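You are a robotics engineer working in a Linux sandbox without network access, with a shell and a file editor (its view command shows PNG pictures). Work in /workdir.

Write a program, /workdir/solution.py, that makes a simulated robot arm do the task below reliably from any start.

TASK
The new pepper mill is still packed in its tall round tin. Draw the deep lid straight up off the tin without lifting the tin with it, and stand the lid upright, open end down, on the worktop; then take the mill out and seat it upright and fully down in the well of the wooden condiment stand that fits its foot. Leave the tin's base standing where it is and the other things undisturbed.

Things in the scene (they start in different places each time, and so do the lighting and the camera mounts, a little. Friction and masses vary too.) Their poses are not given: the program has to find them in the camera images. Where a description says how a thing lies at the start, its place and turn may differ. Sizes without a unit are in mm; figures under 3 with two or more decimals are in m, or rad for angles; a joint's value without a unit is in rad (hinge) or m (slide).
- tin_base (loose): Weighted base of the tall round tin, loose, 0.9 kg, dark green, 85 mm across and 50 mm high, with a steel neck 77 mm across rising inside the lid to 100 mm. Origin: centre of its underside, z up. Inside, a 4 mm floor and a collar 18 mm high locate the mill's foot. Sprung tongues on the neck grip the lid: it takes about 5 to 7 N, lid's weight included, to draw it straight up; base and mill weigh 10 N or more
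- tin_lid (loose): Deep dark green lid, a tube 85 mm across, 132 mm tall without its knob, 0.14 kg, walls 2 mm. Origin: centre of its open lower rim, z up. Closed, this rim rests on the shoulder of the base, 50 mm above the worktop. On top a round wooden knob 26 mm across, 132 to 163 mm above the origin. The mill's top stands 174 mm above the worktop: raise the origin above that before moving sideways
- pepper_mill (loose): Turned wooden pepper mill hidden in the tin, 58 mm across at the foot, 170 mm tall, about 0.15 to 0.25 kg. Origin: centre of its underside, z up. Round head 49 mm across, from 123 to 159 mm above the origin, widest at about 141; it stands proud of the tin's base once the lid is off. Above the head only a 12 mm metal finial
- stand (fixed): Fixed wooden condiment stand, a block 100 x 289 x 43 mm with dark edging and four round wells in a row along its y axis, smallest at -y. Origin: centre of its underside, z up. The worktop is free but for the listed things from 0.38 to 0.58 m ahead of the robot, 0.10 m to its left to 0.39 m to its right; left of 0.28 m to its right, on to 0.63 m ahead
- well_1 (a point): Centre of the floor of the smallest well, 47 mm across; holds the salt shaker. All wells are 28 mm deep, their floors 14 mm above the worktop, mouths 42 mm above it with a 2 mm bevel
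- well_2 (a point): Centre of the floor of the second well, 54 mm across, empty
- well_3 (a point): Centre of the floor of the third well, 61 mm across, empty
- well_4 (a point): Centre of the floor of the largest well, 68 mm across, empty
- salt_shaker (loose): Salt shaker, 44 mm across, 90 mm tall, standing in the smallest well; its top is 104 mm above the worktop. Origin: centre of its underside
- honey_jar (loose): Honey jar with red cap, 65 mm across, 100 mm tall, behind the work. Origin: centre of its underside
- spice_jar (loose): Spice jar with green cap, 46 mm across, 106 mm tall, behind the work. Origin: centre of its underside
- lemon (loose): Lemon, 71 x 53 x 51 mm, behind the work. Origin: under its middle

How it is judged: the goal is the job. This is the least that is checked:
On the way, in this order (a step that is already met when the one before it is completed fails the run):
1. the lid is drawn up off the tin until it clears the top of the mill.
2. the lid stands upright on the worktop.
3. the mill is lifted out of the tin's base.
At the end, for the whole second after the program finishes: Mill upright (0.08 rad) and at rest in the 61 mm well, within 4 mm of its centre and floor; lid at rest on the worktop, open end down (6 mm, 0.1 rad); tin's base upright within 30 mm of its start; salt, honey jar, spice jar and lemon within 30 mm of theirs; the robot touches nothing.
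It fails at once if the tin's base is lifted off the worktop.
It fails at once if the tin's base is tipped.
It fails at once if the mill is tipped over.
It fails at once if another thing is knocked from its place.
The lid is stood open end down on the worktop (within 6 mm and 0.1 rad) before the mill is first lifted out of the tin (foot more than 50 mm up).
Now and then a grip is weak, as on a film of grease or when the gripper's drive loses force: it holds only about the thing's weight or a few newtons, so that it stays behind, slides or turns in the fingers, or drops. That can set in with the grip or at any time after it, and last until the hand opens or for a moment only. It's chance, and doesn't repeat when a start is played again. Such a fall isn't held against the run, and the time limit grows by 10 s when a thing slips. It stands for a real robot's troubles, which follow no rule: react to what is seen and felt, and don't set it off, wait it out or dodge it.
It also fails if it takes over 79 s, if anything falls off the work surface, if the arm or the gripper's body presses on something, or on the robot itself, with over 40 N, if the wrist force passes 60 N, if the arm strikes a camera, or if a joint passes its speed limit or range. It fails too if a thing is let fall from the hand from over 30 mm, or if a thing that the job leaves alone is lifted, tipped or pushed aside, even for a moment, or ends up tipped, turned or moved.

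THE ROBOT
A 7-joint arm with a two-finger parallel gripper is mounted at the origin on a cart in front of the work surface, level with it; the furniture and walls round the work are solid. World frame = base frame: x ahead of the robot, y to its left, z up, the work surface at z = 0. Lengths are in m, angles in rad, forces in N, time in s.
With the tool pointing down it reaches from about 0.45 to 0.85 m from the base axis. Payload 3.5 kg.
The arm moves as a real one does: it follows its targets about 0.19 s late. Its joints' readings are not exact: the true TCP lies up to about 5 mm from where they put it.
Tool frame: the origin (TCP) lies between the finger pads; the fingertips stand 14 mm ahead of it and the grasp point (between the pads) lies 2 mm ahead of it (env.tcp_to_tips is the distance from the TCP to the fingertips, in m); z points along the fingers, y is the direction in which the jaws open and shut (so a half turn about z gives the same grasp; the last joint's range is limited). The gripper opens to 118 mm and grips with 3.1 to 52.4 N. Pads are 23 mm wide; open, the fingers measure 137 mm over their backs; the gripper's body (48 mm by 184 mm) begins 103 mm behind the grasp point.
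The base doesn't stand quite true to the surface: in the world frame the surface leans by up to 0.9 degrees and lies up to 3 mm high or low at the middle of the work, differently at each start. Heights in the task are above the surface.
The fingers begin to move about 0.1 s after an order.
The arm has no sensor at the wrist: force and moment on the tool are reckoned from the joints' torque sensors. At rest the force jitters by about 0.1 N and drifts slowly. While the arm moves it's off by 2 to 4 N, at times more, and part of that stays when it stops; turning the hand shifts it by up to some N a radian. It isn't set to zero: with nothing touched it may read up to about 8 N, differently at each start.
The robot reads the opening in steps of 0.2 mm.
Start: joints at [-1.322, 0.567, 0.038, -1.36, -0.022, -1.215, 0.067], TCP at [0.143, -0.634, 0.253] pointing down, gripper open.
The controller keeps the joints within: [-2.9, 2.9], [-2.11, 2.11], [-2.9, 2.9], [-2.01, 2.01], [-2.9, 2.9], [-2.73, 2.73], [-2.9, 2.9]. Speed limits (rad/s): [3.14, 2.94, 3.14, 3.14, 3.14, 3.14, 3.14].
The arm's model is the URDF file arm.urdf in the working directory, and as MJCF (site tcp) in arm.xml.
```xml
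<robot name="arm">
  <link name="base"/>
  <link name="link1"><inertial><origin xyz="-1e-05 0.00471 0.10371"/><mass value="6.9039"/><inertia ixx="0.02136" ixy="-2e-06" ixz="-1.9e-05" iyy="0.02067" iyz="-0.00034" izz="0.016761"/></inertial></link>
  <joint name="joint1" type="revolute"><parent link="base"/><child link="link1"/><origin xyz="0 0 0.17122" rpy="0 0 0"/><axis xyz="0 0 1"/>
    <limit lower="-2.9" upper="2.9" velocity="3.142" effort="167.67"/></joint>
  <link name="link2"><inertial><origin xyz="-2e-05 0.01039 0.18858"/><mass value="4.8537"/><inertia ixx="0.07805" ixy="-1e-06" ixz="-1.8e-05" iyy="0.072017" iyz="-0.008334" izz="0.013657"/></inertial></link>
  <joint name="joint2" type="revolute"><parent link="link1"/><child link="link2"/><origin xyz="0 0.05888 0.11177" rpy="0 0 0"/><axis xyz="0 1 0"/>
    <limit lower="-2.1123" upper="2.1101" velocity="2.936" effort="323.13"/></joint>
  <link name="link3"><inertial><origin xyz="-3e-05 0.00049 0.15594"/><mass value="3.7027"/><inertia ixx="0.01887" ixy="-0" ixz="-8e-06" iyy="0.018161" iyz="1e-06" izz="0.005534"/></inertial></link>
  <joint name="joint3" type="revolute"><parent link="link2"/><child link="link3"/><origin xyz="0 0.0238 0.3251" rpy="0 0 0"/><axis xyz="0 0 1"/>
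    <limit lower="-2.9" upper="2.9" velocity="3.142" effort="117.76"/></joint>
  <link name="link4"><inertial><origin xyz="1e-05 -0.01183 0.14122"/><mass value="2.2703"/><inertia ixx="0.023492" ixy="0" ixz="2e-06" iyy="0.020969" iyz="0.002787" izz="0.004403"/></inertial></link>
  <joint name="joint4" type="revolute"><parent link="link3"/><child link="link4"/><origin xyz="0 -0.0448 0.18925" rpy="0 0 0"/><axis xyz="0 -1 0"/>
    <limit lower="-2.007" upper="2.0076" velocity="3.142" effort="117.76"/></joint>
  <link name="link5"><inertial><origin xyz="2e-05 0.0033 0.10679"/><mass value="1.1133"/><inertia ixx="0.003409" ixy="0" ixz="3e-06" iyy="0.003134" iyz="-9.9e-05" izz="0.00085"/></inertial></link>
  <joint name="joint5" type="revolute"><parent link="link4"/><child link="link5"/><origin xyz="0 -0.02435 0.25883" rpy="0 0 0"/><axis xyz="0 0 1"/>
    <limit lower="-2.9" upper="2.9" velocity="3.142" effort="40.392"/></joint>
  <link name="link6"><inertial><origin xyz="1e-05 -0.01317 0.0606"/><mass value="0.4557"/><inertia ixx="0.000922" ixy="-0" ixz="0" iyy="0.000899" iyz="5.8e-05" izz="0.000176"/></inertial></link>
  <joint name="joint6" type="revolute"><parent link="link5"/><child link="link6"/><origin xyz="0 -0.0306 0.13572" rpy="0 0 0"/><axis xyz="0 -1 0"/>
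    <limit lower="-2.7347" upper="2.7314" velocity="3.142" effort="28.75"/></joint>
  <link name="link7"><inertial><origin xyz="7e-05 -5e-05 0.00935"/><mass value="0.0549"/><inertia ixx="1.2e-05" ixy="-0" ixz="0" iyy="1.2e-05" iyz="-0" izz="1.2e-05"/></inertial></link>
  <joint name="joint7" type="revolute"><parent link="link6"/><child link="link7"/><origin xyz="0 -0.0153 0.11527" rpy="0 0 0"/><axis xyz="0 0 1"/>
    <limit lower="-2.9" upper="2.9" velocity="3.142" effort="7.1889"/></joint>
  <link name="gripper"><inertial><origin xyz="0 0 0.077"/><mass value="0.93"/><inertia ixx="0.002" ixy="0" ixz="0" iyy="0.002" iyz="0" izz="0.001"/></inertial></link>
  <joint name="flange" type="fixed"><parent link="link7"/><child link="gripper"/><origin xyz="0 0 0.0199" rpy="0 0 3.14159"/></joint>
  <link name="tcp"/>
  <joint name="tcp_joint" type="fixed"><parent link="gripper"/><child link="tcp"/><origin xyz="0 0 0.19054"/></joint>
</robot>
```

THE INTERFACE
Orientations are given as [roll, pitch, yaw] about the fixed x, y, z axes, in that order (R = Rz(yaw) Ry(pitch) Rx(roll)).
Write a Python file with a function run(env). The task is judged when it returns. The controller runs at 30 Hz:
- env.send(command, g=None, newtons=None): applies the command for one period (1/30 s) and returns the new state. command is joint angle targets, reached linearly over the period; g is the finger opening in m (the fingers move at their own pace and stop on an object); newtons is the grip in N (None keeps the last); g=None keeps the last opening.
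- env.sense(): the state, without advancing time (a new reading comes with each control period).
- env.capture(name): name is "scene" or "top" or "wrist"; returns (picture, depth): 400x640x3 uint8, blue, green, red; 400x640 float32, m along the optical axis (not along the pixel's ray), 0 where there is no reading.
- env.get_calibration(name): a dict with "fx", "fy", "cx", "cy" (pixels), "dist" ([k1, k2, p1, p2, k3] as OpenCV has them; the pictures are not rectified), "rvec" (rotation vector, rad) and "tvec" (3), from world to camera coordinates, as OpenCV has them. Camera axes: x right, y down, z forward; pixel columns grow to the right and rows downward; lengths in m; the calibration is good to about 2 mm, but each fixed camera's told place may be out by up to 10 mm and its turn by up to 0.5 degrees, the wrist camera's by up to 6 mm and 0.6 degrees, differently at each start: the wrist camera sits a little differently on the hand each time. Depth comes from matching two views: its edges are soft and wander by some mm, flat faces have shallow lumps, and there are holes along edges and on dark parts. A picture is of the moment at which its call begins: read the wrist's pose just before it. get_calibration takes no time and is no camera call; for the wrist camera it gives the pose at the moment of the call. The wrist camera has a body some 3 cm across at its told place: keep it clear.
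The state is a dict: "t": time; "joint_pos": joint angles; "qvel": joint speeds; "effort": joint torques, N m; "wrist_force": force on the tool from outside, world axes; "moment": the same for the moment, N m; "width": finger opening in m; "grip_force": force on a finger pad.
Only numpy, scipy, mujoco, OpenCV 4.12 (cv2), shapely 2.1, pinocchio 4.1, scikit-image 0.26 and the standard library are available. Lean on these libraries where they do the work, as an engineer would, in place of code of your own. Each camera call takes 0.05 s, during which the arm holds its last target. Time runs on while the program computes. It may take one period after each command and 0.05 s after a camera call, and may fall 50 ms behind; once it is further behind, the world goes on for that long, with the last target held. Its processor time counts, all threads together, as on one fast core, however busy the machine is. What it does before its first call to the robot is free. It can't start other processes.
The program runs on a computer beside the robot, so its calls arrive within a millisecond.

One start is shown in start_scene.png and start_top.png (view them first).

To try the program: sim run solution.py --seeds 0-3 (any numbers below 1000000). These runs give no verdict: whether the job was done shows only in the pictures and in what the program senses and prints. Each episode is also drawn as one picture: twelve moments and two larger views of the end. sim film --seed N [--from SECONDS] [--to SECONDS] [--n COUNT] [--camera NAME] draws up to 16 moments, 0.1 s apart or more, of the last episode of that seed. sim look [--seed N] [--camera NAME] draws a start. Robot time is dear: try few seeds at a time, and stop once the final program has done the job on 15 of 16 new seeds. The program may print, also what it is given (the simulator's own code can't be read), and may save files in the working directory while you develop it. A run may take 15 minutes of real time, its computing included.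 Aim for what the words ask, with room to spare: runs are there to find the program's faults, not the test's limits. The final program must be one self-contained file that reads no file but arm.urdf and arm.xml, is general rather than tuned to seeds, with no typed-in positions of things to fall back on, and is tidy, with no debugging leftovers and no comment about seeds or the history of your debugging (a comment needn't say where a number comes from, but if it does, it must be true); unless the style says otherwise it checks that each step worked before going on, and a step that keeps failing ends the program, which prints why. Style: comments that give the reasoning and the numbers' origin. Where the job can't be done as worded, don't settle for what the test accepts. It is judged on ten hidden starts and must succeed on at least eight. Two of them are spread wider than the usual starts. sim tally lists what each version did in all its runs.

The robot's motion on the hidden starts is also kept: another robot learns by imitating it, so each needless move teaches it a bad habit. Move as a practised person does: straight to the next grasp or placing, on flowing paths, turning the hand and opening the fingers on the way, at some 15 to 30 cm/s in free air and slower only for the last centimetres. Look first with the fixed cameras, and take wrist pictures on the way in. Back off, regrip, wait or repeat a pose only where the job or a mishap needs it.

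View /workdir/start_scene.png

View /workdir/start_top.png

```bash
cd /workdir; ls -la; cat arm.xml; sim --help; nproc; python -V
```

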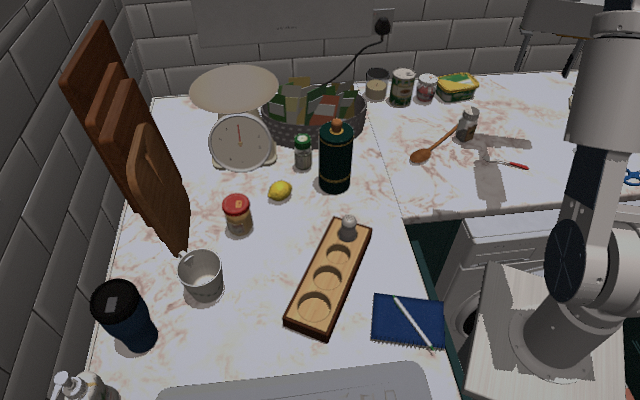

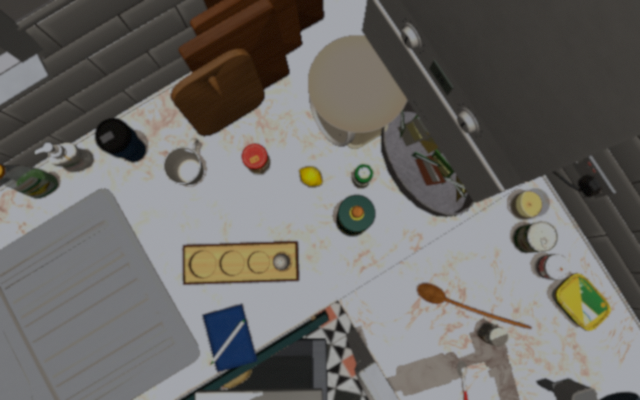

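```text
total 712
drwxr-xr-x  3 agent agent   4096 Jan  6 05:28 .
drwxr-xr-x 23 root  root    4096 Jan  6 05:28 ..
-rw-r--r--  1 agent agent   3471 Jan  1  1970 arm.urdf
-rw-r--r--  1 agent agent   2404 Jan  1  1970 arm.xml
drwxr-xr-x  2 agent agent   4096 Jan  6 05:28 pics
-rw-r--r--  1 agent agent 392524 Jan  1  1970 start_scene.png
-rw-r--r--  1 agent agent 313431 Jan  1  1970 start_top.png
<mujoco model="arm">
  <compiler angle="radian" eulerseq="XYZ"/>
  <worldbody>
    <body name="link1" pos="0 0 0.17122" euler="0 0 0">
      <joint name="joint1" axis="0 0 1" range="-2.9 2.9" armature="4.45"/>
      <inertial pos="-1e-05 0.00471 0.10371" mass="6.9039" fullinertia="0.02136 0.02067 0.016761 -2e-06 -1.9e-05 -0.00034"/>
      <body name="link2" pos="0 0.05888 0.11177" euler="0 0 0">
        <joint name="joint2" axis="0 1 0" range="-2.1123 2.1101" armature="11.7"/>
        <inertial pos="-2e-05 0.01039 0.18858" mass="4.8537" fullinertia="0.07805 0.072017 0.013657 -1e-06 -1.8e-05 -0.008334"/>
        <body name="link3" pos="0 0.0238 0.3251" euler="0 0 0">
          <joint name="joint3" axis="0 0 1" range="-2.9 2.9" armature="2.44"/>
          <inertial pos="-3e-05 0.00049 0.15594" mass="3.7027" fullinertia="0.01887 0.018161 0.005534 -0 -8e-06 1e-06"/>
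          <body name="link4" pos="0 -0.0448 0.18925" euler="0 0 0">
            <joint name="joint4" axis="0 -1 0" range="-2.007 2.0076" armature="1.5"/>
            <inertial pos="1e-05 -0.01183 0.14122" mass="2.2703" fullinertia="0.023492 0.020969 0.004403 0 2e-06 0.002787"/>
            <body name="link5" pos="0 -0.02435 0.25883" euler="0 0 0">
              <joint name="joint5" axis="0 0 1" range="-2.9 2.9" armature="0.248"/>
              <inertial pos="2e-05 0.0033 0.10679" mass="1.1133" fullinertia="0.003409 0.003134 0.00085 0 3e-06 -9.9e-05"/>
              <body name="link6" pos="0 -0.0306 0.13572" euler="0 0 0">
                <joint name="joint6" axis="0 -1 0" range="-2.7347 2.7314" armature="0.151"/>
                <inertial pos="1e-05 -0.01317 0.0606" mass="0.4557" fullinertia="0.000922 0.000899 0.000176 -0 0 5.8e-05"/>
                <body name="link7" pos="0 -0.0153 0.11527" euler="0 0 0">
                  <joint name="joint7" axis="0 0 1" range="-2.9 2.9" armature="0.0186"/>
                  <inertial pos="7e-05 -5e-05 0.00935" mass="0.0549" fullinertia="1.2e-05 1.2e-05 1.2e-05 -0 0 -0"/>
                  <body name="gripper" pos="0 0 0.0199" euler="0 0 3.14159">
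                    <inertial pos="0 0 0.077" mass="0.93" diaginertia="0.002 0.002 0.001"/>
                    <site name="tcp" pos="0 0 0.19054"/>
                  </body>
                </body>
              </body>
            </body>
          </body>
        </body>
      </body>
    </body>
  </worldbody>
</mujoco>usage: sim [-h] {run,look,film,tally} ...

positional arguments:
  {run,look,film,tally}

options:
  -h, --help            show this help message and exit
4
Python 3.13.15
```

```bash
cd /workdir; sim run --help; sim look --help; sim film --help; mkdir -p d; cat > grab.py <<'E'
import numpy as np, pickle, time
def run(env):
    D={'s':env.sense()}
    for n in ('scene','top','wrist'):
        D[n]=(env.get_calibration(n),)+tuple(env.capture(n))
        print(n,D[n][0])
    print(D['s'],env.tcp_to_tips,[a for a in dir(env) if a[0]!='_'])
    pickle.dump(D,open('d/g%d.pkl'%(time.time()*1000),'wb'))
E
sim run grab.py --seeds 0-5; ls d pics
```

```text
usage: sim run [-h] [--seeds SEEDS] [--film] program

positional arguments:
  program

options:
  -h, --help     show this help message and exit
  --seeds SEEDS
  --film
usage: sim look [-h] [--seed SEED] [--camera CAMERA]

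options:
  -h, --help       show this help message and exit
  --seed SEED
  --camera CAMERA
usage: sim film [-h] [--seed SEED] [--from START] [--to STOP] [--n N]
                [--camera CAMERA]

options:
  -h, --help       show this help message and exit
  --seed SEED
  --from START
  --to STOP
  --n N
  --camera CAMERA
seed 0: ran (1.45 s)
  peaks (forces smoothed over 0.04 s; joint_speed as a share of its limit): {'wrist_N': 0.11, 'joint_speed': 0.0}
  printed:
    scene {'fx': 415.7686207505581, 'fy': 415.7686207505581, 'cx': 310.90763057287984, 'cy': 196.01313971106325, 'dist': array([-0.07225454,  0.        ,  0.        ,  0.        ,  0.        ]), 'rvec': array([ 0.52357932, -2.72490283,  1.08843781]), 'tvec': array([0.47939587, 0.30413497, 0.79833262])}
    top {'fx': 540.9936471104395, 'fy': 540.9936471104395, 'cx': 317.3733189103663, 'cy': 199.31744727226553, 'dist': array([-0.08428802,  0.        ,  0.        ,  0.        ,  0.        ]), 'rvec': array([ 2.15026445, -2.1516327 ,  0.13318756]), 'tvec': array([-0.13188468,  0.62405905,  1.29996697])}
    wrist {'fx': 286.92225571396756, 'fy': 286.92225571396756, 'cx': 319.0820679458522, 'cy': 199.10446457141327, 'dist': array([-0.03580295,  0.        ,  0.        ,  0.        ,  0.        ]), 'rvec': array([-0.34073408,  3.06921488,  0.39819585]), 'tvec': array([0.00972035, 0.59444347, 0.59263073])}
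    {'t': 0.0, 'joint_pos': array([-1.32221693,  0.5674154 ,  0.03864425, -1.36060586, -0.02201435,
           -1.21535938,  0.06703923]), 'qvel': array([-6.38081677e-04, -3.06062687e-04, -5.91533403e-04, -5.42466858e-05,
            1.74889582e-04,  7.36704938e-04, -1.83195055e-06]), 'effort': array([ -1.66309037, -56.1104669 ,  -2.94571494,  13.74177756,
            -1.21640145,   0.49347894,   0.12257447]), 'wrist_force': array([ 1.80911487,  1.91854123, -3.11413358]), 'moment': array([ 0.33800347, -0.15784826,  0.0983294 ]), 'grip_force': 0.0, 'width': 0.117872} 0.014 ['PlanningError', 'capture', 'get_calibration', 'send', 'sense', 'tcp_to_tips']
seed 1: ran (1.45 s)
  peaks (forces smoothed over 0.04 s; joint_speed as a share of its limit): {'wrist_N': 0.02, 'joint_speed': 0.0}
  printed:
    scene {'fx': 415.7686207505581, 'fy': 415.7686207505581, 'cx': 310.90763057287984, 'cy': 196.01313971106325, 'dist': array([-0.07225454,  0.        ,  0.        ,  0.        ,  0.        ]), 'rvec': array([ 0.6193891 , -2.70603733,  1.08938463]), 'tvec': array([0.51448347, 0.32010772, 0.79150764])}
    top {'fx': 540.9936471104395, 'fy': 540.9936471104395, 'cx': 317.3733189103663, 'cy': 199.31744727226553, 'dist': array([-0.08428802,  0.        ,  0.        ,  0.        ,  0.        ]), 'rvec': array([ 2.15451173, -2.19560767,  0.10650301]), 'tvec': array([-0.13304672,  0.58929242,  1.31053554])}
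    wrist {'fx': 286.92225571396756, 'fy': 286.92225571396756, 'cx': 319.0820679458522, 'cy': 199.10446457141327, 'dist': array([-0.03580295,  0.        ,  0.        ,  0.        ,  0.        ]), 'rvec': array([-0.34068919,  3.06921096,  0.39820446]), 'tvec': array([0.00972029, 0.59444221, 0.59263222])}
    {'t': 0.0, 'joint_pos': array([-1.32221121,  0.56744924,  0.03859791, -1.36062938, -0.02201168,
           -1.21529075,  0.06698949]), 'qvel': array([-5.51440558e-04,  2.63095830e-05,  1.23278113e-03,  3.13330653e-04,
            2.38569692e-04,  9.07694748e-04,  7.01588375e-04]), 'effort': array([ 9.64112897e-01, -4.00500496e+01, -1.35554801e+00,  1.14511104e+01,
           -3.90937773e-01, -3.47917690e-01,  2.58630843e-02]), 'wrist_force': array([-0.14489342, -2.94024582, -0.83300394]), 'moment': array([-0.00189931, -0.00615087,  0.00604186]), 'grip_force': 0.0, 'width': 0.117872} 0.014 ['PlanningError', 'capture', 'get_calibration', 'send', 'sense', 'tcp_to_tips']
seed 2: ran (1.45 s)
  peaks (forces smoothed over 0.04 s; joint_speed as a share of its limit): {'wrist_N': 0.03, 'joint_speed': 0.0}
  printed:
    scene {'fx': 415.7686207505581, 'fy': 415.7686207505581, 'cx': 310.90763057287984, 'cy': 196.01313971106325, 'dist': array([-0.07225454,  0.        ,  0.        ,  0.        ,  0.        ]), 'rvec': array([ 0.59358769, -2.71091833,  1.07632273]), 'tvec': array([0.47731614, 0.31679834, 0.79408835])}
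    top {'fx': 540.9936471104395, 'fy': 540.9936471104395, 'cx': 317.3733189103663, 'cy': 199.31744727226553, 'dist': array([-0.08428802,  0.        ,  0.        ,  0.        ,  0.        ]), 'rvec': array([ 2.11245485, -2.17903789,  0.12370908]), 'tvec': array([-0.12463855,  0.61335357,  1.32455746])}
    wrist {'fx': 286.92225571396756, 'fy': 286.92225571396756, 'cx': 319.0820679458522, 'cy': 199.10446457141327, 'dist': array([-0.03580295,  0.        ,  0.        ,  0.        ,  0.        ]), 'rvec': array([-0.34074418,  3.06921313,  0.39820499]), 'tvec': array([0.00972628, 0.59443387, 0.59263775])}
    {'t': 0.0, 'joint_pos': array([-1.32215337,  0.5674445 ,  0.03862757, -1.36060848, -0.0220339 ,
           -1.21527346,  0.06700645]), 'qvel': array([ 3.96781364e-04,  1.56106258e-04,  5.73889494e-04, -5.06324305e-04,
            2.33016398e-04,  1.11252623e-03,  7.05999489e-05]), 'effort': array([-1.71114068e-01, -4.07564748e+01, -1.94402991e+00,  1.64041219e+01,
           -8.88675797e-01, -1.54323668e-02,  1.08400249e-02]), 'wrist_force': array([-0.14919708, -0.20677614, -2.96819724]), 'moment': array([ 0.03579623, -0.22909213,  0.01280621]), 'grip_force': 0.0, 'width': 0.117872} 0.014 ['PlanningError', 'capture', 'get_calibration', 'send', 'sense', 'tcp_to_tips']
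seed 3: ran (1.45 s)
  peaks (forces smoothed over 0.04 s; joint_speed as a share of its limit): {'wrist_N': 0.11, 'joint_speed': 0.0}
  printed:
    scene {'fx': 415.7686207505581, 'fy': 415.7686207505581, 'cx': 310.90763057287984, 'cy': 196.01313971106325, 'dist': array([-0.07225454,  0.        ,  0.        ,  0.        ,  0.        ]), 'rvec': array([ 0.61625776, -2.69472937,  1.09578571]), 'tvec': array([0.48569411, 0.32212996, 0.79334285])}
    top {'fx': 540.9936471104395, 'fy': 540.9936471104395, 'cx': 317.3733189103663, 'cy': 199.31744727226553, 'dist': array([-0.08428802,  0.        ,  0.        ,  0.        ,  0.        ]), 'rvec': array([ 2.13877502, -2.16596364,  0.13258442]), 'tvec': array([-0.14047602,  0.60368461,  1.3155433 ])}
    wrist {'fx': 286.92225571396756, 'fy': 286.92225571396756, 'cx': 319.0820679458522, 'cy': 199.10446457141327, 'dist': array([-0.03580295,  0.        ,  0.        ,  0.        ,  0.        ]), 'rvec': array([-0.34077541,  3.06921662,  0.39820042]), 'tvec': array([0.00972615, 0.59444529, 0.5926294 ])}
    {'t': 0.0, 'joint_pos': array([-1.32216683,  0.56744102,  0.03861316, -1.36060875, -0.02196948,
           -1.21530311,  0.06701415]), 'qvel': array([ 8.49283451e-06,  3.41392010e-04, -2.62388764e-04, -4.66141241e-04,
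           -2.76130048e-04, -2.70291144e-04, -1.46083774e-04]), 'effort': array([-1.72890365e+00, -5.32882331e+01, -2.48346312e+00,  1.13454857e+01,
           -7.60020842e-01,  3.90551569e-02,  7.87174046e-02]), 'wrist_force': array([1.24341291, 0.73197616, 1.55559612]), 'moment': array([-0.0198685 , -0.08208353,  0.04922993]), 'grip_force': 0.0, 'width': 0.117872} 0.014 ['PlanningError', 'capture', 'get_calibration', 'send', 'sense', 'tcp_to_tips']
seed 4: ran (1.45 s)
  peaks (forces smoothed over 0.04 s; joint_speed as a share of its limit): {'wrist_N': 0.02, 'joint_speed': 0.0}
  printed:
    scene {'fx': 415.7686207505581, 'fy': 415.7686207505581, 'cx': 310.90763057287984, 'cy': 196.01313971106325, 'dist': array([-0.07225454,  0.        ,  0.        ,  0.        ,  0.        ]), 'rvec': array([ 0.60910149, -2.71968151,  1.10077193]), 'tvec': array([0.49544844, 0.33041413, 0.82586677])}
    top {'fx': 540.9936471104395, 'fy': 540.9936471104395, 'cx': 317.3733189103663, 'cy': 199.31744727226553, 'dist': array([-0.08428802,  0.        ,  0.        ,  0.        ,  0.        ]), 'rvec': array([ 2.12366167, -2.19906765,  0.14399429]), 'tvec': array([-0.13077572,  0.62817142,  1.28912596])}
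    wrist {'fx': 286.92225571396756, 'fy': 286.92225571396756, 'cx': 319.0820679458522, 'cy': 199.10446457141327, 'dist': array([-0.03580295,  0.        ,  0.        ,  0.        ,  0.        ]), 'rvec': array([-0.34069853,  3.06921147,  0.39820674]), 'tvec': array([0.00972405, 0.59444468, 0.59263171])}
    {'t': 0.0, 'joint_pos': array([-1.32220195,  0.56745282,  0.03861011, -1.36058852, -0.02200571,
           -1.21530506,  0.06695942]), 'qvel': array([-0.00014496, -0.00035084, -0.00029152,  0.00034203,  0.00047358,
           -0.00099067,  0.00011788]), 'effort': array([  2.80674584, -39.69017086,   0.43954289,  12.15852329,
             0.54221571,   0.05748233,   0.17870364]), 'wrist_force': array([-3.93036132, -0.99914229, -0.80351605]), 'moment': array([-0.17647503,  0.56093759,  0.19523175]), 'grip_force': 0.0, 'width': 0.117872} 0.014 ['PlanningError', 'capture', 'get_calibration', 'send', 'sense', 'tcp_to_tips']
seed 5: ran (1.45 s)
  peaks (forces smoothed over 0.04 s; joint_speed as a share of its limit): {'wrist_N': 0.02, 'joint_speed': 0.0}
  printed:
    scene {'fx': 415.7686207505581, 'fy': 415.7686207505581, 'cx': 310.90763057287984, 'cy': 196.01313971106325, 'dist': array([-0.07225454,  0.        ,  0.        ,  0.        ,  0.        ]), 'rvec': array([ 0.60354788, -2.6748521 ,  1.11260332]), 'tvec': array([0.51271005, 0.33374612, 0.78496358])}
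    top {'fx': 540.9936471104395, 'fy': 540.9936471104395, 'cx': 317.3733189103663, 'cy': 199.31744727226553, 'dist': array([-0.08428802,  0.        ,  0.        ,  0.        ,  0.        ]), 'rvec': array([ 2.11983267, -2.16969551,  0.13842909]), 'tvec': array([-0.13415899,  0.61424571,  1.31316736])}
    wrist {'fx': 286.92225571396756, 'fy': 286.92225571396756, 'cx': 319.0820679458522, 'cy': 199.10446457141327, 'dist': array([-0.03580295,  0.        ,  0.        ,  0.        ,  0.        ]), 'rvec': array([-0.34073744,  3.06921277,  0.39820363]), 'tvec': array([0.00972184, 0.5944331 , 0.59263665])}
    {'t': 0.0, 'joint_pos': array([-1.32217809,  0.56741489,  0.03861191, -1.3606506 , -0.02199659,
           -1.21534123,  0.06695196]), 'qvel': array([-2.15786599e-04, -4.13213206e-04,  3.10059321e-05, -1.91313269e-04,
            8.00833953e-04, -2.46886237e-04, -6.52326211e-04]), 'effort': array([  0.47020082, -38.78933981,  -1.14874187,  14.43933482,
            -0.24672421,  -0.85689477,  -0.21599612]), 'wrist_force': array([-0.20932816, -2.02068498, -0.62953785]), 'moment': array([-0.71569497,  0.15233487, -0.24481469]), 'grip_force': 0.0, 'width': 0.117872} 0.014 ['PlanningError', 'capture', 'get_calibration', 'send', 'sense', 'tcp_to_tips']
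6 run
d:
g1799213367608.pkl
g1799213367985.pkl
g1799213368177.pkl
g1799213368789.pkl
g1799213377640.pkl
g1799213377966.pkl

pics:
```

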